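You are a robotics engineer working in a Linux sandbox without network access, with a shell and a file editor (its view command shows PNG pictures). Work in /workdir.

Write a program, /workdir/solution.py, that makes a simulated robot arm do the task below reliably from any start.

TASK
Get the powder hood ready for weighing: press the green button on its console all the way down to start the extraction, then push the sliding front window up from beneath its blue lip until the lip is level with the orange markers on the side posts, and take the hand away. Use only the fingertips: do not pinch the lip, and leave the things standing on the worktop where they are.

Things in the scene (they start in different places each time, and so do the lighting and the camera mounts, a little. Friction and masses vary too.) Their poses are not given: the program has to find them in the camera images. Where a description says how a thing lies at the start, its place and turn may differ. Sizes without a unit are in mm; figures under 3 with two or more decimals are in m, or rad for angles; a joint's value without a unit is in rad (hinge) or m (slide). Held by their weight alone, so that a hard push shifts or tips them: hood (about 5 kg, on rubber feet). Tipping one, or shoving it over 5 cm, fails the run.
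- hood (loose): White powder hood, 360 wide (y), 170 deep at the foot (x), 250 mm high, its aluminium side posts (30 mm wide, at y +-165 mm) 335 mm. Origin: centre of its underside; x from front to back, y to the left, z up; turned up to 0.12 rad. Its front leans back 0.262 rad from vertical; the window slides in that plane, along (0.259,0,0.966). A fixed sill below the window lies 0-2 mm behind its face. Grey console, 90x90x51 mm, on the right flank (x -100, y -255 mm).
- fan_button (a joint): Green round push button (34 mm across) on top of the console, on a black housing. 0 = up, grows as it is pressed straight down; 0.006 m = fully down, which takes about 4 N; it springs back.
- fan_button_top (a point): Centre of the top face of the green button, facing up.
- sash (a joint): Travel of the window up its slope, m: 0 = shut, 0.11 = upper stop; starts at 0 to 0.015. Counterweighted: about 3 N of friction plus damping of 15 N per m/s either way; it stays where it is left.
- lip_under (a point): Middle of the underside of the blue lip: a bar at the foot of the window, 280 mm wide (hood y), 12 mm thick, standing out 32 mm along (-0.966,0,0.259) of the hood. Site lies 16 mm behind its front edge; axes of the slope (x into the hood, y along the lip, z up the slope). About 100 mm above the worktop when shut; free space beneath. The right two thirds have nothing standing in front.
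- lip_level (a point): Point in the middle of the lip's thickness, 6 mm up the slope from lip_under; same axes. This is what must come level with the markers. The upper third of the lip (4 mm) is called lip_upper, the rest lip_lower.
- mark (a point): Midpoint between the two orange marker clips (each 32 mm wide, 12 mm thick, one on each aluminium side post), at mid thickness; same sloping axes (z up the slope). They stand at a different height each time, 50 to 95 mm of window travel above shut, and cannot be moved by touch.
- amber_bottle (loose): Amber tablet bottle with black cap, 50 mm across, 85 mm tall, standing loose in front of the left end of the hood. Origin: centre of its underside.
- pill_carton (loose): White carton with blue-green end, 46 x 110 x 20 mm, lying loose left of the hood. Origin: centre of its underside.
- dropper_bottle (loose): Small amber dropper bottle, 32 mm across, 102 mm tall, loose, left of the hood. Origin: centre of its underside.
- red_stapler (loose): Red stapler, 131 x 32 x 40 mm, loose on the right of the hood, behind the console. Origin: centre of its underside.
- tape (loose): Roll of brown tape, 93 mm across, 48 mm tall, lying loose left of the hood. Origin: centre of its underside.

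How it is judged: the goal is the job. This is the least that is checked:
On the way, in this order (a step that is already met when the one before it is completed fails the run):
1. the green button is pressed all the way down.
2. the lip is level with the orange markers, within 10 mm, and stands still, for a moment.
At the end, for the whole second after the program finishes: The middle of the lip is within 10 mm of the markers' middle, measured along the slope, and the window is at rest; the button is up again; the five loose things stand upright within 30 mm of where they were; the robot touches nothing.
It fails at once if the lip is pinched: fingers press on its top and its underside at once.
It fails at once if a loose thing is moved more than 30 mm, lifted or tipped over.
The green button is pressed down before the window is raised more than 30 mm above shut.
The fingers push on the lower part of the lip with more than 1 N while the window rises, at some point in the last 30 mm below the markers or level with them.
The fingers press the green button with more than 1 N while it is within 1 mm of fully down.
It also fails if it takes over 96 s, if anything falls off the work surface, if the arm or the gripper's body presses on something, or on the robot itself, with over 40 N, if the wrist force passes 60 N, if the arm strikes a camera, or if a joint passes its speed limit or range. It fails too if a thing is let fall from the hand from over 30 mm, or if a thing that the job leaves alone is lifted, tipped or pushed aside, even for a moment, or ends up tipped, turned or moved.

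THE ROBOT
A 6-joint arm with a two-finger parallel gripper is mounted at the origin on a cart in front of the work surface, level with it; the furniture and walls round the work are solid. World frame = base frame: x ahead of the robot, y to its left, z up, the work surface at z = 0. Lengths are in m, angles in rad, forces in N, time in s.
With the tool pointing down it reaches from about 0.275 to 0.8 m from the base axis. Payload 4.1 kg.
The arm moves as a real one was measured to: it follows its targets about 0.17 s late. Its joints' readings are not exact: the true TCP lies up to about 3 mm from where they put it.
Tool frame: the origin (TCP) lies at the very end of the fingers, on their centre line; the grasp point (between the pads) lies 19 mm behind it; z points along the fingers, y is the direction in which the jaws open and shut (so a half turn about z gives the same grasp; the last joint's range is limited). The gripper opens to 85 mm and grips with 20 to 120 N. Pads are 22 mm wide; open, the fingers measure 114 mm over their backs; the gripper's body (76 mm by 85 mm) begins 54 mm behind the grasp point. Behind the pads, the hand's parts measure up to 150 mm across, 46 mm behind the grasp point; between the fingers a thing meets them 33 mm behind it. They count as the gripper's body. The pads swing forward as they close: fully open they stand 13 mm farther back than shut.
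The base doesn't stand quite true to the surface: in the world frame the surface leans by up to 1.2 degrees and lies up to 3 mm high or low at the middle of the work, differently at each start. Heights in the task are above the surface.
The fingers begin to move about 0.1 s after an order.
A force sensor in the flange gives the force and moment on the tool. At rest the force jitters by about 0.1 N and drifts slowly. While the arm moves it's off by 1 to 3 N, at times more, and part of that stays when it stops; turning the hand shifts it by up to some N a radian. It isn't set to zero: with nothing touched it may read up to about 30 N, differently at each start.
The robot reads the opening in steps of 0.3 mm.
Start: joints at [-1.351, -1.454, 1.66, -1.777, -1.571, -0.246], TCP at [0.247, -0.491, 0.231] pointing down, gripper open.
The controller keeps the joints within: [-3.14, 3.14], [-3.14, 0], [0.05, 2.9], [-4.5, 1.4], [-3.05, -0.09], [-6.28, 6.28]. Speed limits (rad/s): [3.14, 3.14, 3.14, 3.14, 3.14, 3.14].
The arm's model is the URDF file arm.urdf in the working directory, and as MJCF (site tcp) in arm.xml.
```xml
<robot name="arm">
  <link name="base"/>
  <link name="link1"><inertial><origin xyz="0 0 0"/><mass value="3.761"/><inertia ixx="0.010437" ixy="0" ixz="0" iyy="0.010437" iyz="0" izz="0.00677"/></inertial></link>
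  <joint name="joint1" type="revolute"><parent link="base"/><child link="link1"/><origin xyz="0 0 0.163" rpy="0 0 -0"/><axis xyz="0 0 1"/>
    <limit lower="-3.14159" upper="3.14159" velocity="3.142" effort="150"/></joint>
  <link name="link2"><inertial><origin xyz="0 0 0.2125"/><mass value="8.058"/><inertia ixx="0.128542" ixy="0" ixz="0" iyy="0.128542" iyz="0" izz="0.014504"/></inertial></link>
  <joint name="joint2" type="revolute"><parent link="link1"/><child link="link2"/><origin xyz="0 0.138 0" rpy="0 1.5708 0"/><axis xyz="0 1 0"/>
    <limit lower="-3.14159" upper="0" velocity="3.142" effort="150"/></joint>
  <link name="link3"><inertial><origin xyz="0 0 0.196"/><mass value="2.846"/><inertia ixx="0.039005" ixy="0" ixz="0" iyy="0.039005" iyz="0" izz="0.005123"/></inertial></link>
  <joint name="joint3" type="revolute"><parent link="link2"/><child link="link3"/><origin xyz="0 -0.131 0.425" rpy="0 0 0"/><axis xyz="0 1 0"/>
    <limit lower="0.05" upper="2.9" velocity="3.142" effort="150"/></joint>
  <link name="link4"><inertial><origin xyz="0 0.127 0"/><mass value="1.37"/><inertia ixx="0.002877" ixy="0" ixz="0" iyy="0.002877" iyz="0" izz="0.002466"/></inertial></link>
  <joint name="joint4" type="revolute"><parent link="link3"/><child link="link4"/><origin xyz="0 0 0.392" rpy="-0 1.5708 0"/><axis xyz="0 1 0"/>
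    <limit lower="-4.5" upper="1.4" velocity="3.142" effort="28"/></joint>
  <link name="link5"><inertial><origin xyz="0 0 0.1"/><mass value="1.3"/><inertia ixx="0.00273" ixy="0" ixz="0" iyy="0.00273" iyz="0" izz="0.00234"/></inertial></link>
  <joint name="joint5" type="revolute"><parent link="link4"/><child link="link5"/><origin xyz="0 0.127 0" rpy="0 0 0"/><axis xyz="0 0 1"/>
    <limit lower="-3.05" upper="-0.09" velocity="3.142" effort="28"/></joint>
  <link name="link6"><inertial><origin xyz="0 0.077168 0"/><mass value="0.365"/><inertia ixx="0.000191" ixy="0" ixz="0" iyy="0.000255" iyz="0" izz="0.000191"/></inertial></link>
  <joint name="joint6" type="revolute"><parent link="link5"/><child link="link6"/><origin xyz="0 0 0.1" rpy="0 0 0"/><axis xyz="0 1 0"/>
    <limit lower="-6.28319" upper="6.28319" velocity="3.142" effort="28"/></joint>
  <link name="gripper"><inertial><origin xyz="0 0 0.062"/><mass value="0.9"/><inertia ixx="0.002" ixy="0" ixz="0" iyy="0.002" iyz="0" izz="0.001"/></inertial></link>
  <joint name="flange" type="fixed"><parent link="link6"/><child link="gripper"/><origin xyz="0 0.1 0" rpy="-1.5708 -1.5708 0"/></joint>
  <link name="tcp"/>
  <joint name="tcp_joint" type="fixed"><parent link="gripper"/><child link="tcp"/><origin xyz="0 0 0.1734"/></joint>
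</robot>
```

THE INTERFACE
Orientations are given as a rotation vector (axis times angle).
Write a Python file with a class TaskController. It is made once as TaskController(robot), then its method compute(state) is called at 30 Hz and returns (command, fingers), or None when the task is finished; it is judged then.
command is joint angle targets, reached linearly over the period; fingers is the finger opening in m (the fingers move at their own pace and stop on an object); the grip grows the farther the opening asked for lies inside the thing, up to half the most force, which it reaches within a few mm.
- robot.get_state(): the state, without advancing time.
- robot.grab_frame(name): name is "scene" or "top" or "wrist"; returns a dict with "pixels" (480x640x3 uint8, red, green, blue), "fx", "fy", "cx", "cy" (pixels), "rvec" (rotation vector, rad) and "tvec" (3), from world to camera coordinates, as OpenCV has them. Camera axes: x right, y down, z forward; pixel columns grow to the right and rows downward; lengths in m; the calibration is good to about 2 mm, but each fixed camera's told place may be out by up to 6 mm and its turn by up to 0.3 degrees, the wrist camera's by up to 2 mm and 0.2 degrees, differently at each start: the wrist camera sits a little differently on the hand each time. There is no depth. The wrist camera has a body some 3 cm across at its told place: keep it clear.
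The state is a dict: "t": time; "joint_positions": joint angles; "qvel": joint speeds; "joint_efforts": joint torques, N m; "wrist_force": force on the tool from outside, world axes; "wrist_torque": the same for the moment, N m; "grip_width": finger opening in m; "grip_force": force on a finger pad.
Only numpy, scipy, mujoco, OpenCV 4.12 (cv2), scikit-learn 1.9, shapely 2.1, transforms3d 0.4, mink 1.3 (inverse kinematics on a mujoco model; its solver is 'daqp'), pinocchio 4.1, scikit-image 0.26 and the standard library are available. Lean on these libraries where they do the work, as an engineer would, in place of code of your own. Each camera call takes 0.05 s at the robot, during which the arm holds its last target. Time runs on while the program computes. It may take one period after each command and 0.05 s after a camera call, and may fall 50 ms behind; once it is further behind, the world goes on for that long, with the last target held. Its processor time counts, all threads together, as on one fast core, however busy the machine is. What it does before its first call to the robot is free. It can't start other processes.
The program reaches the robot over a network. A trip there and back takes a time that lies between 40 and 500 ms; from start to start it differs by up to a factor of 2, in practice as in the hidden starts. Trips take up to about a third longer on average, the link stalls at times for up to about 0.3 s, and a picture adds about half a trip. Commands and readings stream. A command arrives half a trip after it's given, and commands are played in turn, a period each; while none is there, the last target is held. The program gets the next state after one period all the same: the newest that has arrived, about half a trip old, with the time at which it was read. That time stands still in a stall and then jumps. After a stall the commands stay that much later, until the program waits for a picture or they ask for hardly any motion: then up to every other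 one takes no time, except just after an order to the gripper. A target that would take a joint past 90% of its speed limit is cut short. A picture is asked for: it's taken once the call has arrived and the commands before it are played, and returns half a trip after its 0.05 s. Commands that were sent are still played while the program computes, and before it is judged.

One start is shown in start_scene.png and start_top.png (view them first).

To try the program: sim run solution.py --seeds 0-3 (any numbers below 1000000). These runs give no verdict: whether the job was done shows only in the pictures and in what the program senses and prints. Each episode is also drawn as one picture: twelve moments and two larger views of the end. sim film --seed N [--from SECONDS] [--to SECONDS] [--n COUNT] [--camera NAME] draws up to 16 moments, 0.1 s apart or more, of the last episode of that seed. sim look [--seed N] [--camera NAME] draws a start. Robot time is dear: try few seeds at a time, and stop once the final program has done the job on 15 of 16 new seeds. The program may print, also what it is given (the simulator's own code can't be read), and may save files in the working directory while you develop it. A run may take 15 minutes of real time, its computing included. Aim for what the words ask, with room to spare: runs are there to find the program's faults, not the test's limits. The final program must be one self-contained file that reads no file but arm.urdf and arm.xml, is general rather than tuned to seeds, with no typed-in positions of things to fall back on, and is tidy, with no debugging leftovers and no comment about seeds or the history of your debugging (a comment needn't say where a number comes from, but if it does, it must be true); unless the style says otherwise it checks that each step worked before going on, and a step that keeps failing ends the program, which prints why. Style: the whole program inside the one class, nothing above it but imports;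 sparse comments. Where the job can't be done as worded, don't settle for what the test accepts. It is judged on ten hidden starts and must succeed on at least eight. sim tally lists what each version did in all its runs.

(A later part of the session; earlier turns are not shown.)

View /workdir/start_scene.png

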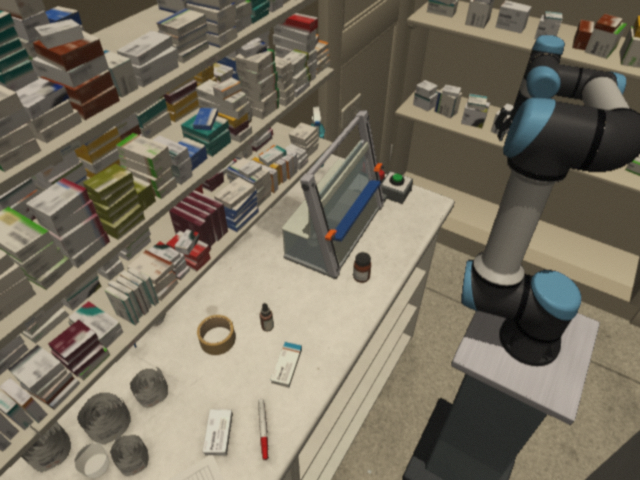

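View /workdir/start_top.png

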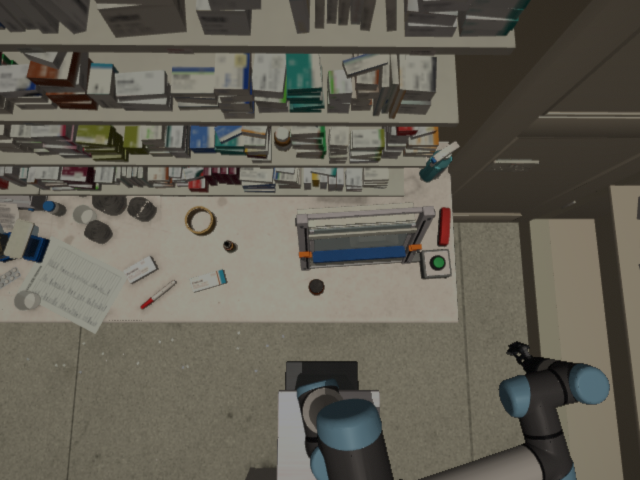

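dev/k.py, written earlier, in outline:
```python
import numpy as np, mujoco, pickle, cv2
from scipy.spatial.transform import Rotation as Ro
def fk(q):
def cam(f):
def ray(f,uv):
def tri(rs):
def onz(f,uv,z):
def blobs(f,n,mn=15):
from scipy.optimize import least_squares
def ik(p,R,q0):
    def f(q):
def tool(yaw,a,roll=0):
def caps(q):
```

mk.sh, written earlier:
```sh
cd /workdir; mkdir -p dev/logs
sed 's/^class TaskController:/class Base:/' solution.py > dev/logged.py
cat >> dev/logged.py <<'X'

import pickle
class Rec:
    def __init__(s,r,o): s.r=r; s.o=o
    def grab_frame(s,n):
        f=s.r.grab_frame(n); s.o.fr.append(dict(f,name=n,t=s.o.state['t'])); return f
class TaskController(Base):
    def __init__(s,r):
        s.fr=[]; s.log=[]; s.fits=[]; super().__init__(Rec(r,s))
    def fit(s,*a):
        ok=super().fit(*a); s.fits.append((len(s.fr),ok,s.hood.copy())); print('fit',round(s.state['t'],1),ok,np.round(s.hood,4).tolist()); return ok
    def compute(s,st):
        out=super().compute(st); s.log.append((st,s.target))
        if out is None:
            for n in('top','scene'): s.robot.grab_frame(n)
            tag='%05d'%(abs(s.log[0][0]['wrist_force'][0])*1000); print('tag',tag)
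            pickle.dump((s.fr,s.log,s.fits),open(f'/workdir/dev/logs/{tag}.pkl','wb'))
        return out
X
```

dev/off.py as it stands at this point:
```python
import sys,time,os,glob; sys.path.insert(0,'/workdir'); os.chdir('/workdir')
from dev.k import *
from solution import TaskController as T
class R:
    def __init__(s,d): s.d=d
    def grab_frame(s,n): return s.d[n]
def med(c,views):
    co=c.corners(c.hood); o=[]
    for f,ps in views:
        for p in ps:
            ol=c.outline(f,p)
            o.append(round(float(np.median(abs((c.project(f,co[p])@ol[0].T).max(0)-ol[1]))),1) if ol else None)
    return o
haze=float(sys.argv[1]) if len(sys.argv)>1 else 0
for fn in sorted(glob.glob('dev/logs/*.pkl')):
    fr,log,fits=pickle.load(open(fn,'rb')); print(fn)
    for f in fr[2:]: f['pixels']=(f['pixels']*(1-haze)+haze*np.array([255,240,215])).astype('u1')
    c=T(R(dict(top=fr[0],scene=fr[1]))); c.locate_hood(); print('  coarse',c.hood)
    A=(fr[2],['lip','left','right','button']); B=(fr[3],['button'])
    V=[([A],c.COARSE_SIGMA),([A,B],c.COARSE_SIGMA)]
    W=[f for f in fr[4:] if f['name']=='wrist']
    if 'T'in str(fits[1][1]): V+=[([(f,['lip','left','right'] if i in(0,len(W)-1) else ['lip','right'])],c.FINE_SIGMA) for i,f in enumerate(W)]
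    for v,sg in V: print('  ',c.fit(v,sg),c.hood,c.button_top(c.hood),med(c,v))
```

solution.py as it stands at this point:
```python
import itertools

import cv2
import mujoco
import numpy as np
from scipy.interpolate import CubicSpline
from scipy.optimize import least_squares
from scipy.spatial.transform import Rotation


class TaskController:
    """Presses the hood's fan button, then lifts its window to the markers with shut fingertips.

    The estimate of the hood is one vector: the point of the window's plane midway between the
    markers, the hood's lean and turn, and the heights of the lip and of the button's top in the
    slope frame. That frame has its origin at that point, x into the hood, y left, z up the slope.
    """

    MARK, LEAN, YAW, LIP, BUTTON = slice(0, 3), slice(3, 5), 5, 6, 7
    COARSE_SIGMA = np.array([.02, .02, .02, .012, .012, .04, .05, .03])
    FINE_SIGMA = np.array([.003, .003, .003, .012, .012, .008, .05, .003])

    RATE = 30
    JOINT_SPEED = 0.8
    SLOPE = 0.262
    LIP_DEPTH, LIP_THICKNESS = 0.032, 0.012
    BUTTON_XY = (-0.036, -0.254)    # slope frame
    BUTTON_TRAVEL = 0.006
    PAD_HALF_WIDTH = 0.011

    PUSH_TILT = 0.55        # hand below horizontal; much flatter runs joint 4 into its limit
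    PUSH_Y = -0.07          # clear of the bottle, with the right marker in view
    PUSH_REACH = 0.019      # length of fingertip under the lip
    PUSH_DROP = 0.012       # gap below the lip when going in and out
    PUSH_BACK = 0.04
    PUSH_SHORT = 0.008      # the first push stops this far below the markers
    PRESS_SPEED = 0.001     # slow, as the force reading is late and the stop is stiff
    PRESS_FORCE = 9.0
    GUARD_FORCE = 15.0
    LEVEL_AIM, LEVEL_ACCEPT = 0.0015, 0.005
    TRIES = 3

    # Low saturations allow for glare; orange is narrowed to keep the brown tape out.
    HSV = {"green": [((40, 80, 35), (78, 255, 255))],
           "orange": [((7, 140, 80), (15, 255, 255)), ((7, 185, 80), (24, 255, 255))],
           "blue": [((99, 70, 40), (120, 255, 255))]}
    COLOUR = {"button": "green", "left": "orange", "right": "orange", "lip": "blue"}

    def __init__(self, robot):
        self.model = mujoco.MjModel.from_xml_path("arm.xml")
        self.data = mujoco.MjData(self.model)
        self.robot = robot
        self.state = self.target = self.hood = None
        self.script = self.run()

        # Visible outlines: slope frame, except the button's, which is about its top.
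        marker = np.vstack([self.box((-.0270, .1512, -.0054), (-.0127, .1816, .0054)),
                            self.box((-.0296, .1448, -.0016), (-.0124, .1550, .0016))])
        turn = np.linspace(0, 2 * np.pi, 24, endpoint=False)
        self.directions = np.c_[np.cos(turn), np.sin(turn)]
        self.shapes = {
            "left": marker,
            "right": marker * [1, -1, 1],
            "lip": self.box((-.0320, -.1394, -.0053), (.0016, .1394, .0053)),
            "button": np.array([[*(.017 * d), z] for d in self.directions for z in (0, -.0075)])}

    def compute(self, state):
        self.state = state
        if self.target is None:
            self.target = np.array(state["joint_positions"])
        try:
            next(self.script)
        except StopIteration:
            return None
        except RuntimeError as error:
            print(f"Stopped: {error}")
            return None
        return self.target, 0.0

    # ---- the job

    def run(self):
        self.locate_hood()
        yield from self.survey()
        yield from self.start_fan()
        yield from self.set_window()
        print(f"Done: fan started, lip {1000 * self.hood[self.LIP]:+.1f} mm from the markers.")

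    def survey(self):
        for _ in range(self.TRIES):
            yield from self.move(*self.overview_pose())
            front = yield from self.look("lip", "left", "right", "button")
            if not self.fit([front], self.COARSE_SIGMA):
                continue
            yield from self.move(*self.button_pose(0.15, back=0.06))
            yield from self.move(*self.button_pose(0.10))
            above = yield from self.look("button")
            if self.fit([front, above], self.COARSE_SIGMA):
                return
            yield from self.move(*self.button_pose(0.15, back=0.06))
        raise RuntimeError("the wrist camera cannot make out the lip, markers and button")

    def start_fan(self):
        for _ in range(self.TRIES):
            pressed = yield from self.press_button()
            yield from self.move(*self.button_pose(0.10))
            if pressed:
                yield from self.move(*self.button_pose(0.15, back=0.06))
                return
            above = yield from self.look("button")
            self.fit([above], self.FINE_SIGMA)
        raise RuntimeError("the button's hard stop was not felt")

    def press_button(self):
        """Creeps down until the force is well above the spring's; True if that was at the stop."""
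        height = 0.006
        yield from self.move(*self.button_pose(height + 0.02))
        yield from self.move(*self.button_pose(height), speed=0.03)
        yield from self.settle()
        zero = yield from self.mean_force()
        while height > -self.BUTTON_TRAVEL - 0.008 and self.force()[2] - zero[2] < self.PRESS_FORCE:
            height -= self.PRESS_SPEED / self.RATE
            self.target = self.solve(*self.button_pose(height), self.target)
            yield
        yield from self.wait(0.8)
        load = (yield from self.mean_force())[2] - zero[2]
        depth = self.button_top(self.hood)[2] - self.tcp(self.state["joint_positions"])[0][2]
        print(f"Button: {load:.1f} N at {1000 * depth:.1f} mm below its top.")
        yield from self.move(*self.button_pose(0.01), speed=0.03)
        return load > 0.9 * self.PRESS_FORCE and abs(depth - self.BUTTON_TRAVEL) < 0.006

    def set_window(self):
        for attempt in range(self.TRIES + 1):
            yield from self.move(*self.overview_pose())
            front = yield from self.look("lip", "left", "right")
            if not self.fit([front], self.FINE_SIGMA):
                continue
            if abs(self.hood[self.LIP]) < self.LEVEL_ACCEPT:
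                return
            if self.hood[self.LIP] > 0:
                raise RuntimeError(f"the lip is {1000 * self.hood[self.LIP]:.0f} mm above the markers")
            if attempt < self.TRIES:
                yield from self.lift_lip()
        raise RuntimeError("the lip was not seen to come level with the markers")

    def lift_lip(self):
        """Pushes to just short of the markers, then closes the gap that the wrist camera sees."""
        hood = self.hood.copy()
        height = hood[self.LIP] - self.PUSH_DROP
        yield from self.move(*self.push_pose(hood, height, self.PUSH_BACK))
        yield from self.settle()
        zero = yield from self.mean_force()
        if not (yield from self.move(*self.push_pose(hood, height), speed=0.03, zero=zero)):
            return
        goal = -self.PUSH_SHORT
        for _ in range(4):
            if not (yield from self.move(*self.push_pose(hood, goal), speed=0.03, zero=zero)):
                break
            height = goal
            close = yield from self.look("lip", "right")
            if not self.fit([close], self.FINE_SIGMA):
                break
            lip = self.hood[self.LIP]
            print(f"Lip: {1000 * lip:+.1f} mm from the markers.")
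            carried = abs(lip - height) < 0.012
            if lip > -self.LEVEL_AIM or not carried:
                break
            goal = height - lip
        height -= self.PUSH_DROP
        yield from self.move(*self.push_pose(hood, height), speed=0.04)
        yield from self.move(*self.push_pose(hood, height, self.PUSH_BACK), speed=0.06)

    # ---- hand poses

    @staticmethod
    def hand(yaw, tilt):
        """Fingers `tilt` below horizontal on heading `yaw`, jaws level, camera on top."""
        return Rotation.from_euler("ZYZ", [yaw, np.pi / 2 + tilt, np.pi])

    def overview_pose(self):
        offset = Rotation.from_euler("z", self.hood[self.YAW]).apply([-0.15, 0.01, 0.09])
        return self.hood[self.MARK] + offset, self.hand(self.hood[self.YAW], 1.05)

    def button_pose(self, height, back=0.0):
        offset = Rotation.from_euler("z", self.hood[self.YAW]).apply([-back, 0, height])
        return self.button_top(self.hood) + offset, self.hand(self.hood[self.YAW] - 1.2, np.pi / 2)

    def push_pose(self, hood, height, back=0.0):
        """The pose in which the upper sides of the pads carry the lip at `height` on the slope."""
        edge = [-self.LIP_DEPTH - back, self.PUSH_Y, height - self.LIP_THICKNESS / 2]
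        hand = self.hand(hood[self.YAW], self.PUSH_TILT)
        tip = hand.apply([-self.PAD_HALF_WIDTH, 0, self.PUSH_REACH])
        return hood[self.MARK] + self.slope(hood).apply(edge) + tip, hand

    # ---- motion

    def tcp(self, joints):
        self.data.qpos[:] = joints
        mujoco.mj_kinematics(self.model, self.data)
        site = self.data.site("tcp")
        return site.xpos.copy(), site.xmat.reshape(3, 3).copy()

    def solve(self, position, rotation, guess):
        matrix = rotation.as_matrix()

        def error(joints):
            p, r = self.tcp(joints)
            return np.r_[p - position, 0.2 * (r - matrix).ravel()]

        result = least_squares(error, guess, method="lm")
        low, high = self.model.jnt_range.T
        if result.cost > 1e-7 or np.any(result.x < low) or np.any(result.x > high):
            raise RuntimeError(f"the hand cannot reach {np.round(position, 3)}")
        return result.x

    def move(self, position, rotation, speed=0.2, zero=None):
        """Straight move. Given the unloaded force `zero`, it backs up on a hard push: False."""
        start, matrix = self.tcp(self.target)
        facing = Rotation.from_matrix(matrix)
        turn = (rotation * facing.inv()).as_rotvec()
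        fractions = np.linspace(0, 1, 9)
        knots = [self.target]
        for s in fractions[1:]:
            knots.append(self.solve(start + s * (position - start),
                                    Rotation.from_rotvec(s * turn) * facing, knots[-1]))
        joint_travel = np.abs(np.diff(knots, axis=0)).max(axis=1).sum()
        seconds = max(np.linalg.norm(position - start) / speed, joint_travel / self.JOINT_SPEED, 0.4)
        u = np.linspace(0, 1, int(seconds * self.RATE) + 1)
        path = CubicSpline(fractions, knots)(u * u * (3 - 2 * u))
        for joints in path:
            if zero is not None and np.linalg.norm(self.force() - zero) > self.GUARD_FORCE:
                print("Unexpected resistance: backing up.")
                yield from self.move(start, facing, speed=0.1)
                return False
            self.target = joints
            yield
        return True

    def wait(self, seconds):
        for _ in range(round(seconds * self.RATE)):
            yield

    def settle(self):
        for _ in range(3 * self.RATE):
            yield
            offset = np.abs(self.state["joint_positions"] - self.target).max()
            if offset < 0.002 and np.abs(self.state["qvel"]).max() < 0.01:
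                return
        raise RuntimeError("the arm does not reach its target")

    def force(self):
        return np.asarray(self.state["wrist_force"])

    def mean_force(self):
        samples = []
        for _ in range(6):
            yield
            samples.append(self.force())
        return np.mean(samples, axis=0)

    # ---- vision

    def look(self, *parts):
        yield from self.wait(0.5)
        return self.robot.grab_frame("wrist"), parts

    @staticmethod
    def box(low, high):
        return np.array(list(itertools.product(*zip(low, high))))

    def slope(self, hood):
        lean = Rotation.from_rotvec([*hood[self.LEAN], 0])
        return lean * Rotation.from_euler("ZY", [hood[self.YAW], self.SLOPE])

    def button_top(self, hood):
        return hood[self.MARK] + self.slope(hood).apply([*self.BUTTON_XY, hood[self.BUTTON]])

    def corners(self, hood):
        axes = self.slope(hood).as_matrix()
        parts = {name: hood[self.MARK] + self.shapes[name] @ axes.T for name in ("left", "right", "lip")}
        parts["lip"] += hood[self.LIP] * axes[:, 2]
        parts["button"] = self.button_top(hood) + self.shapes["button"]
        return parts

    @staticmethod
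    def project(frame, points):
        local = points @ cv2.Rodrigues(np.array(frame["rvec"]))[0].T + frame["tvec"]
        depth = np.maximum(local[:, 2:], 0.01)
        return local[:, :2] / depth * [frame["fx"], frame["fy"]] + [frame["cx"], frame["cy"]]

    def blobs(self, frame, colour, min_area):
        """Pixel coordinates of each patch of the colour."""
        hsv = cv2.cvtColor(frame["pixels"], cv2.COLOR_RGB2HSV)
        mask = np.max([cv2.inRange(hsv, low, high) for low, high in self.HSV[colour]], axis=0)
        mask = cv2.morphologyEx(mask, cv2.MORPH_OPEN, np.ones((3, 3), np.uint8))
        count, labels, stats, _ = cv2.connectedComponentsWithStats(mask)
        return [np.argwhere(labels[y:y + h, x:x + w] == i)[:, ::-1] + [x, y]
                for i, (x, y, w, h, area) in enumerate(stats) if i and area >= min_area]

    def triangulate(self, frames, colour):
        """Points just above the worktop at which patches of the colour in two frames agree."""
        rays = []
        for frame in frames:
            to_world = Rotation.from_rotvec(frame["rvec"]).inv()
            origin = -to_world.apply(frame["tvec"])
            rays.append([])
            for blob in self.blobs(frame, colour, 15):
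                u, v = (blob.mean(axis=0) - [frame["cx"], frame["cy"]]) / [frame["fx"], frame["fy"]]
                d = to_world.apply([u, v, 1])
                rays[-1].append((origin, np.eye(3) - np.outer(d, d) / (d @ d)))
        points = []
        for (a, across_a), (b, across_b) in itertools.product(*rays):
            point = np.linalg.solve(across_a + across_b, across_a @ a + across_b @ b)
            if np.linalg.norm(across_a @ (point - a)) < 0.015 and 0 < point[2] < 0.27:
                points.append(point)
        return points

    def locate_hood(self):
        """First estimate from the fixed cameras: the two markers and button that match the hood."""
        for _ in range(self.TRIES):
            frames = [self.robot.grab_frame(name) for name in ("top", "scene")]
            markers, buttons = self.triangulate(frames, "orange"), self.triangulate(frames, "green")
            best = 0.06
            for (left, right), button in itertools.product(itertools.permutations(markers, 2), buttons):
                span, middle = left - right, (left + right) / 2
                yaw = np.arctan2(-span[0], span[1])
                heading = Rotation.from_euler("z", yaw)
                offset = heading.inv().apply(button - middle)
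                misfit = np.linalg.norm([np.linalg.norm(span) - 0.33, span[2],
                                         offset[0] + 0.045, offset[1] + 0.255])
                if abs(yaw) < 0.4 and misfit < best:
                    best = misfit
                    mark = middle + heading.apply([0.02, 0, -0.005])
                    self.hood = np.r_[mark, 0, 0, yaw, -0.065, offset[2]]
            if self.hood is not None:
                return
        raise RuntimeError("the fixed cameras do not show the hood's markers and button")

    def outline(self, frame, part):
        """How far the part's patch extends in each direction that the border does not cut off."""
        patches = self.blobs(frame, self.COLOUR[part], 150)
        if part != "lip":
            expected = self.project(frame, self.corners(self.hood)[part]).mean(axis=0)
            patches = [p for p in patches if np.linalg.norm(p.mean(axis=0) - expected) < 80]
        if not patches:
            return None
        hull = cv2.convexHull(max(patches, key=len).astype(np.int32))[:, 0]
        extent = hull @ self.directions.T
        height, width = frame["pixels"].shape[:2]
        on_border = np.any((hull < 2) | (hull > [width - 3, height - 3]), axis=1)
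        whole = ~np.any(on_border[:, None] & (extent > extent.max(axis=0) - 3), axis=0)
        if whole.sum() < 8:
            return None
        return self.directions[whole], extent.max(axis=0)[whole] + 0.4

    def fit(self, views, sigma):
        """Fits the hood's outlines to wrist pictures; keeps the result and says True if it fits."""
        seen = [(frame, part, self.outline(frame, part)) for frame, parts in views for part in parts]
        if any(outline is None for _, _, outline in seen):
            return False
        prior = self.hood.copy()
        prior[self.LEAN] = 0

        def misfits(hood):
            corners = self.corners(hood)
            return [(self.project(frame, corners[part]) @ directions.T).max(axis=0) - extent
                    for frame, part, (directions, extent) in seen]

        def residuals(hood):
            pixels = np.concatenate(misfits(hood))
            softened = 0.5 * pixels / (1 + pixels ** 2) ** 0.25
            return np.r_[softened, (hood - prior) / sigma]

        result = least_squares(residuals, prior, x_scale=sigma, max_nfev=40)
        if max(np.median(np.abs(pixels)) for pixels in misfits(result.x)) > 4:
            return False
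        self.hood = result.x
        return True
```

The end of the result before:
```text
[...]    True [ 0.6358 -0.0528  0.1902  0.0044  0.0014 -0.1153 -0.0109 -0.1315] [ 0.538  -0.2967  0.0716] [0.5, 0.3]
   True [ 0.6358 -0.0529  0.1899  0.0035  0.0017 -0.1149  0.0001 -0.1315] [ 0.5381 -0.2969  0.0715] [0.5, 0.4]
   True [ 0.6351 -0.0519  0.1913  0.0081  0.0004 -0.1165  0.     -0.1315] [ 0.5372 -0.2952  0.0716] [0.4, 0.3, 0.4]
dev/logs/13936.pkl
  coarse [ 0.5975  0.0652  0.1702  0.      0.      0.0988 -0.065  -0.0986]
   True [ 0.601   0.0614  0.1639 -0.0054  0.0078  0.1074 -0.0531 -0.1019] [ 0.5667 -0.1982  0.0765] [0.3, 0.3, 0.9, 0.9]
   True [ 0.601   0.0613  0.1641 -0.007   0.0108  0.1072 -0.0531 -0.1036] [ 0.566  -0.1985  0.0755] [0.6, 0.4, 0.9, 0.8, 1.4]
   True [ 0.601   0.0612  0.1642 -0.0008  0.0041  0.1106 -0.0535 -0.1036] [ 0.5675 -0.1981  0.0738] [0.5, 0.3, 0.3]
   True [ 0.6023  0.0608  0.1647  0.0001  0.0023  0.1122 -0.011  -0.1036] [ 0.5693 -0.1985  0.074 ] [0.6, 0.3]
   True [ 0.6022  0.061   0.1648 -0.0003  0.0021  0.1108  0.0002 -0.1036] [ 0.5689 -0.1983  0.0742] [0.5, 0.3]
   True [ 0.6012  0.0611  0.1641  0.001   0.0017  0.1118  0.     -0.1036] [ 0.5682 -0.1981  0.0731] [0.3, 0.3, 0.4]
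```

```bash
cd /workdir; python - <<'E'
s=open('solution.py').read()
def rep(a,b):
    global s
    assert s.count(a)==1,a
    s=s.replace(a,b)
rep("""        for _ in range(self.TRIES):
            yield from self.move(*self.overview_pose())""","""        for attempt in range(self.TRIES):
            yield from self.move(*self.overview_pose(rise=0.03 * attempt))""")
rep("def overview_pose(self):","def overview_pose(self, rise=0.0):")
rep("[-0.15, 0.01, 0.09]","[-0.15, 0.01, 0.09 + rise]")
open('solution.py','w').write(s)
E
sh dev/mk.sh; sim run dev/logged.py --seeds 1; sim run dev/logged.py --seeds 5-7
```

```text
seed 1: ran (41.65 s)
  peaks (forces smoothed over 0.04 s; joint_speed as a share of its limit): {'wrist_N': 15.63, 'joint_speed': 0.41}
  printed:
    fit 4.4 True [0.6344, 0.0374, 0.1683, -0.0057, 0.0085, 0.1068, -0.0647, -0.1101]
    fit 7.3 True [0.6345, 0.0371, 0.1683, -0.0006, 0.0047, 0.1096, -0.0649, -0.1088]
    Button: 13.6 N at 4.6 mm below its top.
    fit 25.6 True [0.6344, 0.037, 0.1684, 0.0026, 0.0058, 0.1116, -0.0648, -0.1088]
    fit 33.2 True [0.6348, 0.0369, 0.1679, -0.0001, 0.0024, 0.1142, -0.0109, -0.1088]
    Lip: -10.9 mm from the markers.
    fit 34.7 True [0.6349, 0.0367, 0.1677, -0.0, 0.0021, 0.114, 0.0003, -0.1088]
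    Lip: +0.3 mm from the markers.
    fit 38.5 True [0.6345, 0.0369, 0.1685, 0.0026, 0.0021, 0.1117, -0.0002, -0.1088]
    Done: fan started, lip -0.2 mm from the markers.
    tag 01760
seed 1 drawn, picture: /workdir/pics/film_10_1.png
1 run
seed 5: ran (41.42 s)
  peaks (forces smoothed over 0.04 s; joint_speed as a share of its limit): {'wrist_N': 15.85, 'joint_speed': 0.41}
  printed:
    fit 4.5 True [0.6459, 0.0338, 0.1659, 0.0119, -0.0032, -0.0546, -0.0663, -0.1083]
    fit 7.3 True [0.6458, 0.0335, 0.1659, 0.0122, 0.0004, -0.0541, -0.0661, -0.1093]
    Button: 14.3 N at 4.2 mm below its top.
    fit 25.2 True [0.6458, 0.0341, 0.1659, 0.0099, 0.0006, -0.0558, -0.0662, -0.1093]
    fit 32.9 True [0.6466, 0.0333, 0.1649, 0.0063, 0.0001, -0.0535, -0.0088, -0.1093]
    Lip: -8.8 mm from the markers.
    fit 34.4 True [0.6466, 0.033, 0.1641, 0.0044, -0.0004, -0.0513, 0.0003, -0.1093]
    Lip: +0.3 mm from the markers.
    fit 38.3 True [0.6457, 0.0339, 0.166, 0.0108, 0.0002, -0.0555, 0.0002, -0.1093]
    Done: fan started, lip +0.2 mm from the markers.
    tag 02706
seed 6: ran (5.33 s)
  peaks (forces smoothed over 0.04 s; joint_speed as a share of its limit): {'wrist_N': 0.02, 'joint_speed': 0.0}
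  printed:
    Stopped: the fixed cameras do not show the hood's markers and button
    tag 06178
seed 7: ran (44.62 s)
  peaks (forces smoothed over 0.04 s; joint_speed as a share of its limit): {'wrist_N': 16.08, 'joint_speed': 0.4}
  printed:
    fit 4.8 True [0.6479, 0.0836, 0.1909, 0.0125, -0.005, -0.0649, -0.0841, -0.1296]
    fit 7.7 True [0.648, 0.0833, 0.1909, 0.0151, -0.0074, -0.0633, -0.0843, -0.1288]
    Button: 14.2 N at 6.0 mm below its top.
    fit 27.5 True [0.6479, 0.0841, 0.1909, 0.009, -0.0008, -0.0662, -0.0837, -0.1288]
    fit 35.9 True [0.6484, 0.0835, 0.1896, 0.0062, -0.0007, -0.0644, -0.0096, -0.1288]
    Lip: -9.6 mm from the markers.
    fit 37.5 True [0.6481, 0.0833, 0.189, 0.0029, -0.0004, -0.0628, 0.0003, -0.1288]
    Lip: +0.3 mm from the markers.
    fit 41.3 True [0.6476, 0.0837, 0.1911, 0.0111, 0.0004, -0.0659, 0.0002, -0.1288]
    Done: fan started, lip +0.2 mm from the markers.
    tag 03313
seed 5 drawn, picture: /workdir/pics/film_13_5.png
seed 7 drawn, picture: /workdir/pics/film_13_7.png
3 run
```

```bash
cd /workdir; cat > dev/co.py <<'E'
import sys,os,glob; sys.path.insert(0,'/workdir'); os.chdir('/workdir')
from dev.k import *
from solution import TaskController as T
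fr,_,_=pickle.load(open(f'dev/logs/{sys.argv[1]}.pkl','rb')); c=T(None)
for col in('orange','green'):
    print(col,np.array(c.triangulate(fr[:2],col)))
    for f in fr[:2]: print([(b.mean(0).round().tolist(),len(b)) for b in c.blobs(f,col,5)])
a=fr[0]['pixels'][150:330,220:480]; b=fr[1]['pixels'][110:290,220:480]
cv2.imwrite('dev/z.png',np.hstack([cv2.resize(x,None,fx=3,fy=3,interpolation=cv2.INTER_NEAREST) for x in (a,b)])[:,:,::-1])
E
python dev/co.py 06178
```

View /workdir/dev/z.png

```text
orange [[ 0.599  -0.1548  0.1994]]
[([43.0, 64.0], 86), ([59.0, 64.0], 21), ([387.0, 235.0], 15)]
[([600.0, 8.0], 97), ([635.0, 15.0], 137), ([578.0, 15.0], 82), ([82.0, 54.0], 60), ([39.0, 56.0], 33), ([63.0, 62.0], 154), ([207.0, 79.0], 60), ([82.0, 98.0], 14), ([70.0, 99.0], 9), ([187.0, 106.0], 80), ([190.0, 113.0], 52), ([172.0, 114.0], 47), ([83.0, 118.0], 9), ([238.0, 125.0], 84), ([174.0, 124.0], 16), ([107.0, 147.0], 139), ([110.0, 157.0], 126), ([88.0, 164.0], 116), ([364.0, 172.0], 49), ([95.0, 185.0], 19), ([304.0, 242.0], 83)]
green [[ 0.5539 -0.2636  0.0664]]
[([22.0, 55.0], 9), ([335.0, 79.0], 9), ([288.0, 92.0], 49), ([327.0, 131.0], 73), ([415.0, 257.0], 92)]
[([246.0, 3.0], 12), ([615.0, 16.0], 64), ([130.0, 148.0], 99), ([157.0, 176.0], 78), ([4.0, 179.0], 9), ([389.0, 190.0], 71), ([159.0, 192.0], 32), ([163.0, 202.0], 22), ([34.0, 235.0], 291)]
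```

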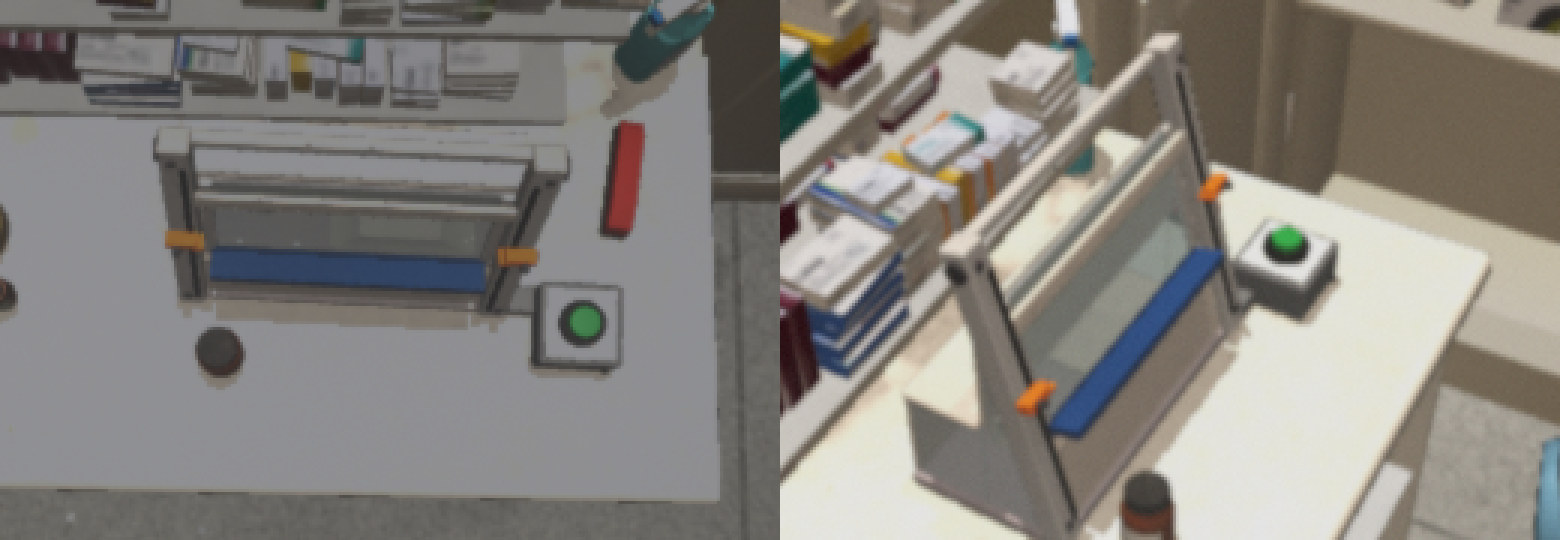

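```bash
cd /workdir; python - <<'E'
s=open('solution.py').read()
def rep(a,b):
    global s
    assert s.count(a)==1,a
    s=s.replace(a,b)
def between(a,b,new):
    global s
    i=s.index(a); j=s.index(b,i); s=s[:i]+new+s[j:]
between("    # Low saturations","    COLOUR =",'''    # Several saturation floors: low ones survive glare, high ones part a thing from its neighbours.
    HUES = {"green": (40, 78), "orange": (7, 24), "blue": (99, 120)}
    SATURATIONS = {"green": (75, 120), "orange": (110, 150, 190), "blue": (70, 120)}
''')
between('        """Pixel coordinates of each','    def triangulate','''        """Pixel coordinates of each patch of the colour, at each saturation floor."""
        hsv = cv2.cvtColor(frame["pixels"], cv2.COLOR_RGB2HSV)
        low, high = self.HUES[colour]
        patches = []
        for saturation in self.SATURATIONS[colour]:
            mask = cv2.inRange(hsv, (low, saturation, 40), (high, 255, 255))
            mask = cv2.morphologyEx(mask, cv2.MORPH_OPEN, np.ones((3, 3), np.uint8))
            _, labels, stats, _ = cv2.connectedComponentsWithStats(mask)
            patches += [np.argwhere(labels[y:y + h, x:x + w] == i)[:, ::-1] + [x, y]
                        for i, (x, y, w, h, area) in enumerate(stats) if i and area >= min_area]
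        return patches

''')
between('        patches = self.blobs(frame, self.COLOUR[part], 150)','        on_border =','''        height, width = frame["pixels"].shape[:2]
        expected = np.clip(self.project(frame, self.corners(self.hood)[part]), 0, [width, height])
        area = cv2.contourArea(cv2.convexHull(expected.astype(np.float32)))
        hulls = [cv2.convexHull(patch.astype(np.int32))[:, 0]
                 for patch in self.blobs(frame, self.COLOUR[part], 150)
                 if part == "lip" or np.linalg.norm(patch.mean(axis=0) - expected.mean(axis=0)) < 80]
        if not hulls:
            return None
        hull = min(hulls, key=lambda h: abs(np.log(cv2.contourArea(h) / (area + 1))))
        extent = hull @ self.directions.T
''')
rep("            height = goal\n","            height = self.hood[self.LIP] = goal\n")
open('solution.py','w').write(s)
s=open('dev/off.py').read()
s=s.replace("    A=(fr[2]","    if fr[2]['name']!='wrist': continue\n    A=(fr[2]").replace("c.locate_hood(); print('  coarse',c.hood)","t=time.process_time(); c.locate_hood(); print('  coarse',c.hood,time.process_time()-t)")
s=s.replace("for v,sg in V: print(","for v,sg in V:\n      if len(v[0][1])==2: c.hood[6]=-.008\n      print(").replace("for f in fr[2:]:","for f in fr:")
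open('dev/off.py','w').write(s)
E
python dev/off.py; python dev/off.py .15 | grep -E "False|coarse|Error"; python dev/off.py .15 | grep -c True
```

```text
dev/logs/00461.pkl
  coarse [ 0.6001  0.0409  0.1644  0.      0.     -0.1012 -0.065  -0.1292] 0.09965196900000006
   True [ 0.5906  0.0407  0.1805  0.0124 -0.0044 -0.0991 -0.0737 -0.1231] [ 0.4997 -0.2041  0.0674] [0.6, 0.4, 0.3, 0.4]
   True [ 0.5909  0.0412  0.1805  0.0103 -0.0068 -0.1003 -0.0741 -0.1225] [ 0.5001 -0.2037  0.0684] [0.6, 0.5, 0.3, 0.7, 1.3]
   False [ 0.5909  0.0412  0.1805  0.0103 -0.0068 -0.1003 -0.0741 -0.1225] [ 0.5001 -0.2037  0.0684] [0.4, None, 0.4]
   True [ 0.5917  0.0415  0.1793  0.0045  0.001  -0.0992 -0.0112 -0.1225] [ 0.5002 -0.2042  0.0693] [0.6, 0.3]
   True [ 0.592   0.0411  0.1787  0.0044  0.0007 -0.0992  0.0004 -0.1225] [ 0.5006 -0.2045  0.0687] [0.5, 0.3]
   False [ 0.592   0.0411  0.1787  0.0044  0.0007 -0.0992  0.0004 -0.1225] [ 0.5006 -0.2045  0.0687] [1.1, None, 1.4]
dev/logs/01760.pkl
  coarse [ 0.6349  0.045   0.1719  0.      0.      0.106  -0.065  -0.112 ] 0.09473481000000006
   True [ 0.6343  0.0375  0.1683 -0.0064  0.0069  0.1066 -0.0646 -0.1101] [ 0.5977 -0.2224  0.0731] [0.5, 0.4, 0.3, 0.2]
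   True [ 0.6344  0.0371  0.1683 -0.0012  0.0034  0.1095 -0.0648 -0.1089] [ 0.5992 -0.2223  0.0729] [0.5, 0.3, 0.3, 1.1, 0.5]
   True [ 0.6341  0.0374  0.1687 -0.0022  0.0033  0.1094 -0.0648 -0.1089] [ 0.5989 -0.2221  0.0735] [0.7, 0.3, 0.3]
   True [ 0.6352  0.0369  0.1683  0.0016  0.0027  0.111  -0.0104 -0.1089] [ 0.6005 -0.2223  0.0721] [2.5, 0.3]
   True [ 0.6354  0.0369  0.1679 -0.0003  0.0027  0.1096  0.0001 -0.1089] [ 0.6003 -0.2225  0.0723] [1.9, 0.4]
   True [ 0.6344  0.0372  0.1685 -0.0005  0.0007  0.1096 -0.0001 -0.1089] [ 0.5995 -0.2223  0.0728] [0.4, 0.4, 0.3]
dev/logs/02706.pkl
  coarse [ 0.6471  0.0365  0.1685  0.      0.     -0.0556 -0.065  -0.1101] 0.1285204499999999
   True [ 0.6457  0.0338  0.1659  0.012  -0.0037 -0.0543 -0.0662 -0.1082] [ 0.5696 -0.2152  0.0675] [0.4, 0.4, 0.2, 0.3]
   True [ 0.6458  0.0336  0.1658  0.0121 -0.0008 -0.0543 -0.0662 -0.1091] [ 0.5691 -0.2154  0.0667] [0.5, 0.4, 0.3, 0.5, 0.6]
   True [ 0.6458  0.0341  0.1659  0.0102 -0.0018 -0.0558 -0.0662 -0.1091] [ 0.5689 -0.215   0.0672] [0.4, 0.4, 0.2]
   True [ 0.6466  0.0335  0.165   0.0057  0.0015 -0.0542 -0.0086 -0.1091] [ 0.5698 -0.2161  0.0676] [0.4, 0.6]
   True [ 0.6466  0.0333  0.1642  0.0025  0.0005 -0.0528  0.0002 -0.1091] [ 0.5702 -0.2168  0.0676] [0.4, 0.5]
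   True [ 0.6456  0.0339  0.1661  0.0107 -0.0001 -0.0557 -0.     -0.1091] [ 0.5686 -0.2151  0.0674] [0.3, 0.4, 0.3]
dev/logs/03313.pkl
  coarse [ 0.6507  0.0824  0.1827  0.      0.     -0.0664 -0.065  -0.1333] 0.07139514999999985
   True [ 0.6478  0.0835  0.1908  0.0133 -0.0053 -0.064  -0.0839 -0.1294] [ 0.564  -0.1641  0.0714] [0.4, 0.4, 0.2, 0.4]
   True [ 0.6478  0.0833  0.1911  0.0152 -0.0089 -0.063  -0.0848 -0.1291] [ 0.5648 -0.1641  0.0713] [0.4, 0.3, 0.3, 0.4, 0.4]
   True [ 0.6478  0.084   0.191   0.0094 -0.0037 -0.0663 -0.0844 -0.1291] [ 0.5633 -0.1638  0.073 ] [0.4, 0.2, 0.2]
   True [ 0.6483  0.0837  0.1897  0.0056  0.001  -0.0646 -0.0096 -0.1291] [ 0.5638 -0.1647  0.073 ] [0.5, 0.4]
   True [ 0.6481  0.0836  0.1891  0.0022  0.0008 -0.0636  0.0001 -0.1291] [ 0.5638 -0.1653  0.0733] [0.6, 0.4]
   True [ 0.6476  0.0838  0.1909  0.0086 -0.0011 -0.067   0.0003 -0.1291] [ 0.5627 -0.164   0.0733] [0.3, 0.5, 0.3]
dev/logs/05592.pkl
  coarse [ 0.6427 -0.0347  0.1653  0.      0.      0.0179 -0.065  -0.1102] 0.07194591000000017
   True [ 0.6374 -0.0316  0.1677  0.0079 -0.0105  0.0223 -0.0674 -0.1089] [ 0.5812 -0.2862  0.0693] [0.4, 0.3, 0.5, 0.5]
   True [ 0.6374 -0.0319  0.1679  0.01   -0.0115  0.0243 -0.0675 -0.1088] [ 0.5818 -0.2864  0.069 ] [0.4, 0.3, 0.5, 0.3, 0.2]
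   True [ 0.6374 -0.0314  0.1678  0.0048 -0.0062  0.021  -0.0672 -0.1088] [ 0.5804 -0.2862  0.0705] [0.5, 0.3, 0.3]
   True [ 0.637  -0.0314  0.1679 -0.0003  0.001   0.0198 -0.0094 -0.1088] [ 0.579  -0.2866  0.0723] [0.7, 0.5]
   True [ 0.6371 -0.0315  0.168   0.0004  0.0002  0.0199 -0.     -0.1088] [ 0.5792 -0.2867  0.0722] [0.2, 0.5]
   True [ 0.6371 -0.0314  0.1679  0.0033 -0.0014  0.0197  0.0001 -0.1088] [ 0.5793 -0.2863  0.0712] [0.5, 0.3, 0.4]
dev/logs/06167.pkl
  coarse [ 0.637  -0.0548  0.1866  0.      0.     -0.1246 -0.065  -0.137 ] 0.07893237999999991
   True [ 0.6354 -0.0517  0.1911  0.0063 -0.0024 -0.1165 -0.0791 -0.1325] [ 0.5376 -0.2952  0.0707] [0.3, 0.4, 0.4, 0.4]
   True [ 0.6355 -0.0513  0.1912  0.0053 -0.0049 -0.1181 -0.0794 -0.1313] [ 0.5379 -0.2948  0.0719] [0.5, 0.3, 0.6, 0.6, 0.7]
   True [ 0.6353 -0.0516  0.1912  0.0063 -0.0012 -0.1169 -0.079  -0.1313] [ 0.5375 -0.2951  0.072 ] [0.5, 0.3, 0.4]
   True [ 0.6356 -0.0525  0.1905  0.0042  0.002  -0.1154 -0.0108 -0.1313] [ 0.5377 -0.2963  0.0721] [0.5, 0.3]
   True [ 0.6355 -0.0526  0.1901  0.0028  0.0009 -0.1147  0.0002 -0.1313] [ 0.538  -0.2968  0.072 ] [0.5, 0.3]
   True [ 0.6352 -0.0519  0.1912  0.008  -0.0006 -0.1163 -0.0001 -0.1313] [ 0.5375 -0.2952  0.0717] [0.4, 0.3, 0.3]
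dev/logs/06178.pkl
  coarse [ 0.6288 -0.0081  0.1793  0.      0.     -0.0292 -0.065  -0.1178] 0.03834000999999976
dev/logs/13936.pkl
  coarse [ 0.5975  0.0647  0.1703  0.      0.      0.1018 -0.065  -0.0984] 0.09929528000000021
   True [ 0.6008  0.0618  0.1642 -0.0069  0.0054  0.106  -0.0532 -0.1026] [ 0.5662 -0.1979  0.0764] [0.6, 0.4, 0.3, 0.2]
   True [ 0.6008  0.0616  0.1639 -0.0083  0.0081  0.1064 -0.0529 -0.1037] [ 0.5658 -0.1983  0.0755] [0.6, 0.3, 0.4, 0.5, 0.8]
   True [ 0.6009  0.0615  0.1641 -0.0028  0.0013  0.1085 -0.0535 -0.1037] [ 0.567  -0.1979  0.074 ] [0.4, 0.3, 0.2]
   True [ 0.6017  0.0613  0.1651 -0.0026  0.003   0.1105 -0.0108 -0.1037] [ 0.5681 -0.1982  0.075 ] [0.4, 0.2]
   True [ 0.6016  0.0614  0.1654 -0.0011  0.0019  0.1098  0.0004 -0.1037] [ 0.568  -0.1979  0.0749] [0.6, 0.3]
   True [ 0.601   0.0611  0.1648  0.0041  0.0008  0.1124 -0.0005 -0.1037] [ 0.5682 -0.1978  0.0728] [0.6, 1.2, 0.3]
  coarse [ 0.6     0.0412  0.165   0.      0.     -0.0994 -0.065  -0.1294] 0.03571106000000002
  coarse [ 0.6353  0.0451  0.1717  0.      0.      0.1067 -0.065  -0.1103] 0.03547195999999997
  coarse [ 0.6474  0.0365  0.1687  0.      0.     -0.057  -0.065  -0.108 ] 0.035583820000000044
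  coarse [ 0.6503  0.0832  0.1841  0.      0.     -0.0674 -0.065  -0.1356] 0.02556640000000021
  coarse [ 0.6423 -0.0349  0.1654  0.      0.      0.0174 -0.065  -0.1105] 0.03090143000000012
  coarse [ 0.6373 -0.0544  0.1867  0.      0.     -0.1225 -0.065  -0.1362] 0.02576762999999982
  coarse [ 0.6286 -0.0086  0.1799  0.      0.     -0.0303 -0.065  -0.1154] 0.023877509999999713
  coarse [ 0.5974  0.0646  0.1712  0.      0.      0.103  -0.065  -0.098 ] 0.025917179999999984
42
```

```bash
cd /workdir; python - <<'E'
s=open('solution.py').read()
def between(a,b,new):
    global s
    i=s.index(a); j=s.index(b,i); s=s[:i]+new+s[j:]
between('        area = cv2.contourArea(cv2','        extent = hull @','''        hulls = [cv2.convexHull(patch.astype(np.int32))[:, 0]
                 for patch in self.blobs(frame, self.COLOUR[part], 150)]
        if not hulls:
            return None

        def mismatch(hull):
            excess = (hull @ self.directions.T).max(axis=0) - (expected @ self.directions.T).max(axis=0)
            shift = 2 * excess @ self.directions / len(excess)
            return np.abs(excess - self.directions @ shift).mean() + 0.1 * np.linalg.norm(shift)

        hull = min(hulls, key=mismatch)
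''')
s=s.replace('"""How far the part\'s patch extends in each direction that the border does not cut off."""','"""Extent of the patch most like the part, in each direction not cut off by the border."""')
open('solution.py','w').write(s)
E
python dev/off.py; python dev/off.py .15 | grep -E "False|Error"; python - <<'E'
import sys; sys.path.insert(0,'/workdir/dev')
from k import *
a=pickle.load(open('/workdir/dev/logs/00461.pkl','rb'))[0]; b=pickle.load(open('/workdir/dev/logs/01760.pkl','rb'))[0]
cv2.imwrite('/workdir/dev/z.png',np.hstack([a[4]['pixels'],b[6]['pixels']])[:,:,::-1])
E
```

View /workdir/dev/z.png

```text
dev/logs/00461.pkl
  coarse [ 0.6001  0.0409  0.1644  0.      0.     -0.1012 -0.065  -0.1292] 0.09347274999999988
   True [ 0.5906  0.0407  0.1805  0.0124 -0.0044 -0.0991 -0.0737 -0.1231] [ 0.4997 -0.2041  0.0674] [0.4, 0.4, 0.3, 0.4]
   True [ 0.5909  0.0411  0.1806  0.0108 -0.0062 -0.1    -0.0738 -0.1224] [ 0.5001 -0.2038  0.0684] [0.5, 0.4, 0.3, 0.6, 1.3]
   True [ 0.5908  0.0411  0.1804  0.0078 -0.0001 -0.1017 -0.0731 -0.1224] [ 0.4989 -0.2039  0.0696] [0.3, 0.3, 0.3]
   True [ 0.5917  0.0414  0.1791  0.0043  0.0014 -0.0993 -0.0111 -0.1224] [ 0.5002 -0.2043  0.0693] [0.5, 0.4]
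   True [ 0.592   0.0411  0.1786  0.0042  0.0007 -0.0994  0.0004 -0.1224] [ 0.5006 -0.2046  0.0687] [0.5, 0.3]
   True [ 0.5909  0.0411  0.1804  0.007   0.0005 -0.102   0.0003 -0.1224] [ 0.4988 -0.204   0.0698] [0.4, 0.4, 0.3]
dev/logs/01760.pkl
  coarse [ 0.6349  0.045   0.1719  0.      0.      0.106  -0.065  -0.112 ] 0.09199809999999986
   True [ 0.6343  0.0375  0.1683 -0.0064  0.0069  0.1066 -0.0646 -0.1101] [ 0.5977 -0.2224  0.0731] [0.5, 0.4, 0.3, 0.2]
   True [ 0.6344  0.0371  0.1683 -0.0012  0.0034  0.1095 -0.0648 -0.1089] [ 0.5992 -0.2223  0.0729] [0.5, 0.3, 0.3, 1.1, 0.5]
   True [ 0.6341  0.0374  0.1687 -0.0022  0.0033  0.1094 -0.0648 -0.1089] [ 0.5989 -0.2221  0.0735] [0.7, 0.3, 0.3]
   True [ 0.6351  0.0368  0.1681  0.0012  0.0026  0.1121 -0.0109 -0.1089] [ 0.6007 -0.2225  0.072 ] [0.7, 0.3]
   True [ 0.6352  0.0367  0.1677  0.0002  0.0021  0.1122  0.0003 -0.1089] [ 0.6008 -0.2227  0.0719] [0.6, 0.4]
   True [ 0.6344  0.0371  0.1685  0.0007  0.0009  0.1104 -0.0001 -0.1089] [ 0.5997 -0.2223  0.0725] [0.5, 0.4, 0.3]
dev/logs/02706.pkl
  coarse [ 0.6471  0.0365  0.1685  0.      0.     -0.0556 -0.065  -0.1101] 0.12869496000000002
   True [ 0.6457  0.0338  0.1659  0.012  -0.0037 -0.0543 -0.0662 -0.1082] [ 0.5696 -0.2152  0.0675] [0.3, 0.4, 0.2, 0.3]
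   True [ 0.6457  0.0335  0.1658  0.0128  0.     -0.0538 -0.066  -0.109 ] [ 0.5691 -0.2155  0.0667] [0.4, 0.4, 0.3, 0.5, 0.6]
   True [ 0.6457  0.0341  0.1659  0.0103 -0.0007 -0.0558 -0.0662 -0.109 ] [ 0.5687 -0.215   0.0673] [0.4, 0.4, 0.2]
   True [ 0.6466  0.0335  0.165   0.0058  0.0015 -0.0541 -0.0086 -0.109 ] [ 0.5698 -0.2161  0.0677] [0.4, 0.6]
   True [ 0.6466  0.0333  0.1642  0.0025  0.0005 -0.0527  0.0002 -0.109 ] [ 0.5702 -0.2168  0.0676] [0.4, 0.5]
   True [ 0.6456  0.0339  0.1661  0.0107 -0.0001 -0.0557 -0.     -0.109 ] [ 0.5686 -0.2151  0.0675] [0.4, 0.4, 0.3]
dev/logs/03313.pkl
  coarse [ 0.6507  0.0824  0.1827  0.      0.     -0.0664 -0.065  -0.1333] 0.07143988000000023
   True [ 0.6478  0.0836  0.1909  0.0123 -0.0057 -0.0643 -0.084  -0.1296] [ 0.564  -0.164   0.0715] [0.4, 0.4, 0.2, 0.4]
   True [ 0.6478  0.0833  0.1912  0.0154 -0.0087 -0.0629 -0.0844 -0.129 ] [ 0.5648 -0.1641  0.0713] [0.3, 0.3, 0.2, 0.4, 0.5]
   True [ 0.6477  0.084   0.191   0.0098 -0.0024 -0.0659 -0.0837 -0.129 ] [ 0.5632 -0.1639  0.0731] [0.4, 0.2, 0.2]
   True [ 0.648   0.0837  0.1893  0.0037  0.0002 -0.0625 -0.0095 -0.129 ] [ 0.5641 -0.1652  0.0731] [0.5, 0.5]
   True [ 0.648   0.0836  0.1892  0.0029  0.001  -0.0628  0.0002 -0.129 ] [ 0.5639 -0.1653  0.0733] [0.3, 0.4]
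   True [ 0.6476  0.0837  0.1911  0.0107 -0.0014 -0.0661  0.0001 -0.129 ] [ 0.563 -0.164  0.073] [0.4, 0.4, 0.3]
dev/logs/05592.pkl
  coarse [ 0.6427 -0.0347  0.1653  0.      0.      0.0179 -0.065  -0.1102] 0.07076084000000016
   True [ 0.6375 -0.0315  0.1679  0.0064 -0.0115  0.0219 -0.0676 -0.1093] [ 0.5811 -0.2862  0.0694] [0.4, 0.3, 0.5, 0.5]
   True [ 0.6374 -0.032   0.1679  0.0104 -0.0104  0.0248 -0.067  -0.1087] [ 0.5818 -0.2864  0.069 ] [0.2, 0.3, 0.5, 0.3, 0.2]
   True [ 0.6374 -0.0314  0.1678  0.0049 -0.0061  0.0212 -0.0666 -0.1087] [ 0.5804 -0.2862  0.0705] [0.5, 0.3, 0.3]
   True [ 0.637  -0.0314  0.1679 -0.0003  0.001   0.0199 -0.0094 -0.1087] [ 0.579  -0.2867  0.0724] [0.7, 0.5]
   True [ 0.6367 -0.0313  0.1683 -0.0009 -0.0005  0.0197  0.0001 -0.1087] [ 0.5789 -0.2866  0.0728] [0.3, 0.5]
   True [ 0.637  -0.0314  0.168   0.0033 -0.0027  0.0193  0.0002 -0.1087] [ 0.5793 -0.2863  0.0713] [0.4, 0.3, 0.3]
dev/logs/06167.pkl
  coarse [ 0.637  -0.0548  0.1866  0.      0.     -0.1246 -0.065  -0.137 ] 0.07778149999999995
   True [ 0.6353 -0.0518  0.1911  0.0076 -0.0008 -0.1158 -0.0787 -0.1323] [ 0.5375 -0.2952  0.0708] [0.3, 0.3, 0.4, 0.4]
   True [ 0.6354 -0.0514  0.1912  0.0067 -0.0033 -0.1173 -0.079  -0.1311] [ 0.5378 -0.2948  0.0719] [0.3, 0.3, 0.5, 0.6, 0.7]
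   True [ 0.6352 -0.0516  0.1912  0.0066  0.0004 -0.1169 -0.0786 -0.1311] [ 0.5373 -0.295   0.0723] [0.3, 0.3, 0.4]
   True [ 0.6355 -0.0525  0.1905  0.004   0.0013 -0.1149 -0.011  -0.1311] [ 0.5379 -0.2965  0.0723] [0.4, 0.4]
   True [ 0.6355 -0.0526  0.1901  0.0027  0.0009 -0.1142  0.0002 -0.1311] [ 0.5381 -0.2968  0.0722] [0.5, 0.3]
   True [ 0.6352 -0.0519  0.1912  0.0082 -0.0006 -0.1161 -0.0001 -0.1311] [ 0.5376 -0.2952  0.0718] [0.4, 0.3, 0.2]
dev/logs/06178.pkl
  coarse [ 0.6288 -0.0081  0.1793  0.      0.     -0.0292 -0.065  -0.1178] 0.036544259999999884
dev/logs/13936.pkl
  coarse [ 0.5975  0.0647  0.1703  0.      0.      0.1018 -0.065  -0.0984] 0.09717628999999972
   True [ 0.6009  0.0619  0.164  -0.0087  0.0048  0.1056 -0.0531 -0.1028] [ 0.5662 -0.1979  0.0764] [0.3, 0.4, 0.4, 0.2]
   True [ 0.6007  0.0614  0.164  -0.0073  0.0098  0.1072 -0.0528 -0.1036] [ 0.5658 -0.1984  0.0755] [0.4, 0.3, 0.5, 0.5, 0.7]
   True [ 0.6008  0.0614  0.1641 -0.003   0.0055  0.1087 -0.0529 -0.1036] [ 0.5666 -0.198   0.0743] [0.4, 0.4, 0.2]
   True [ 0.6016  0.0613  0.1651 -0.0026  0.003   0.1108 -0.0108 -0.1036] [ 0.5682 -0.1982  0.0751] [0.4, 0.2]
   True [ 0.6016  0.0614  0.1655 -0.0011  0.0019  0.1101  0.0004 -0.1036] [ 0.5681 -0.1979  0.075 ] [0.7, 0.3]
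   True [ 0.6011  0.0611  0.1642 -0.0006  0.0005  0.1109  0.0004 -0.1036] [ 0.5679 -0.1982  0.0736] [0.3, 0.4, 0.3]
```

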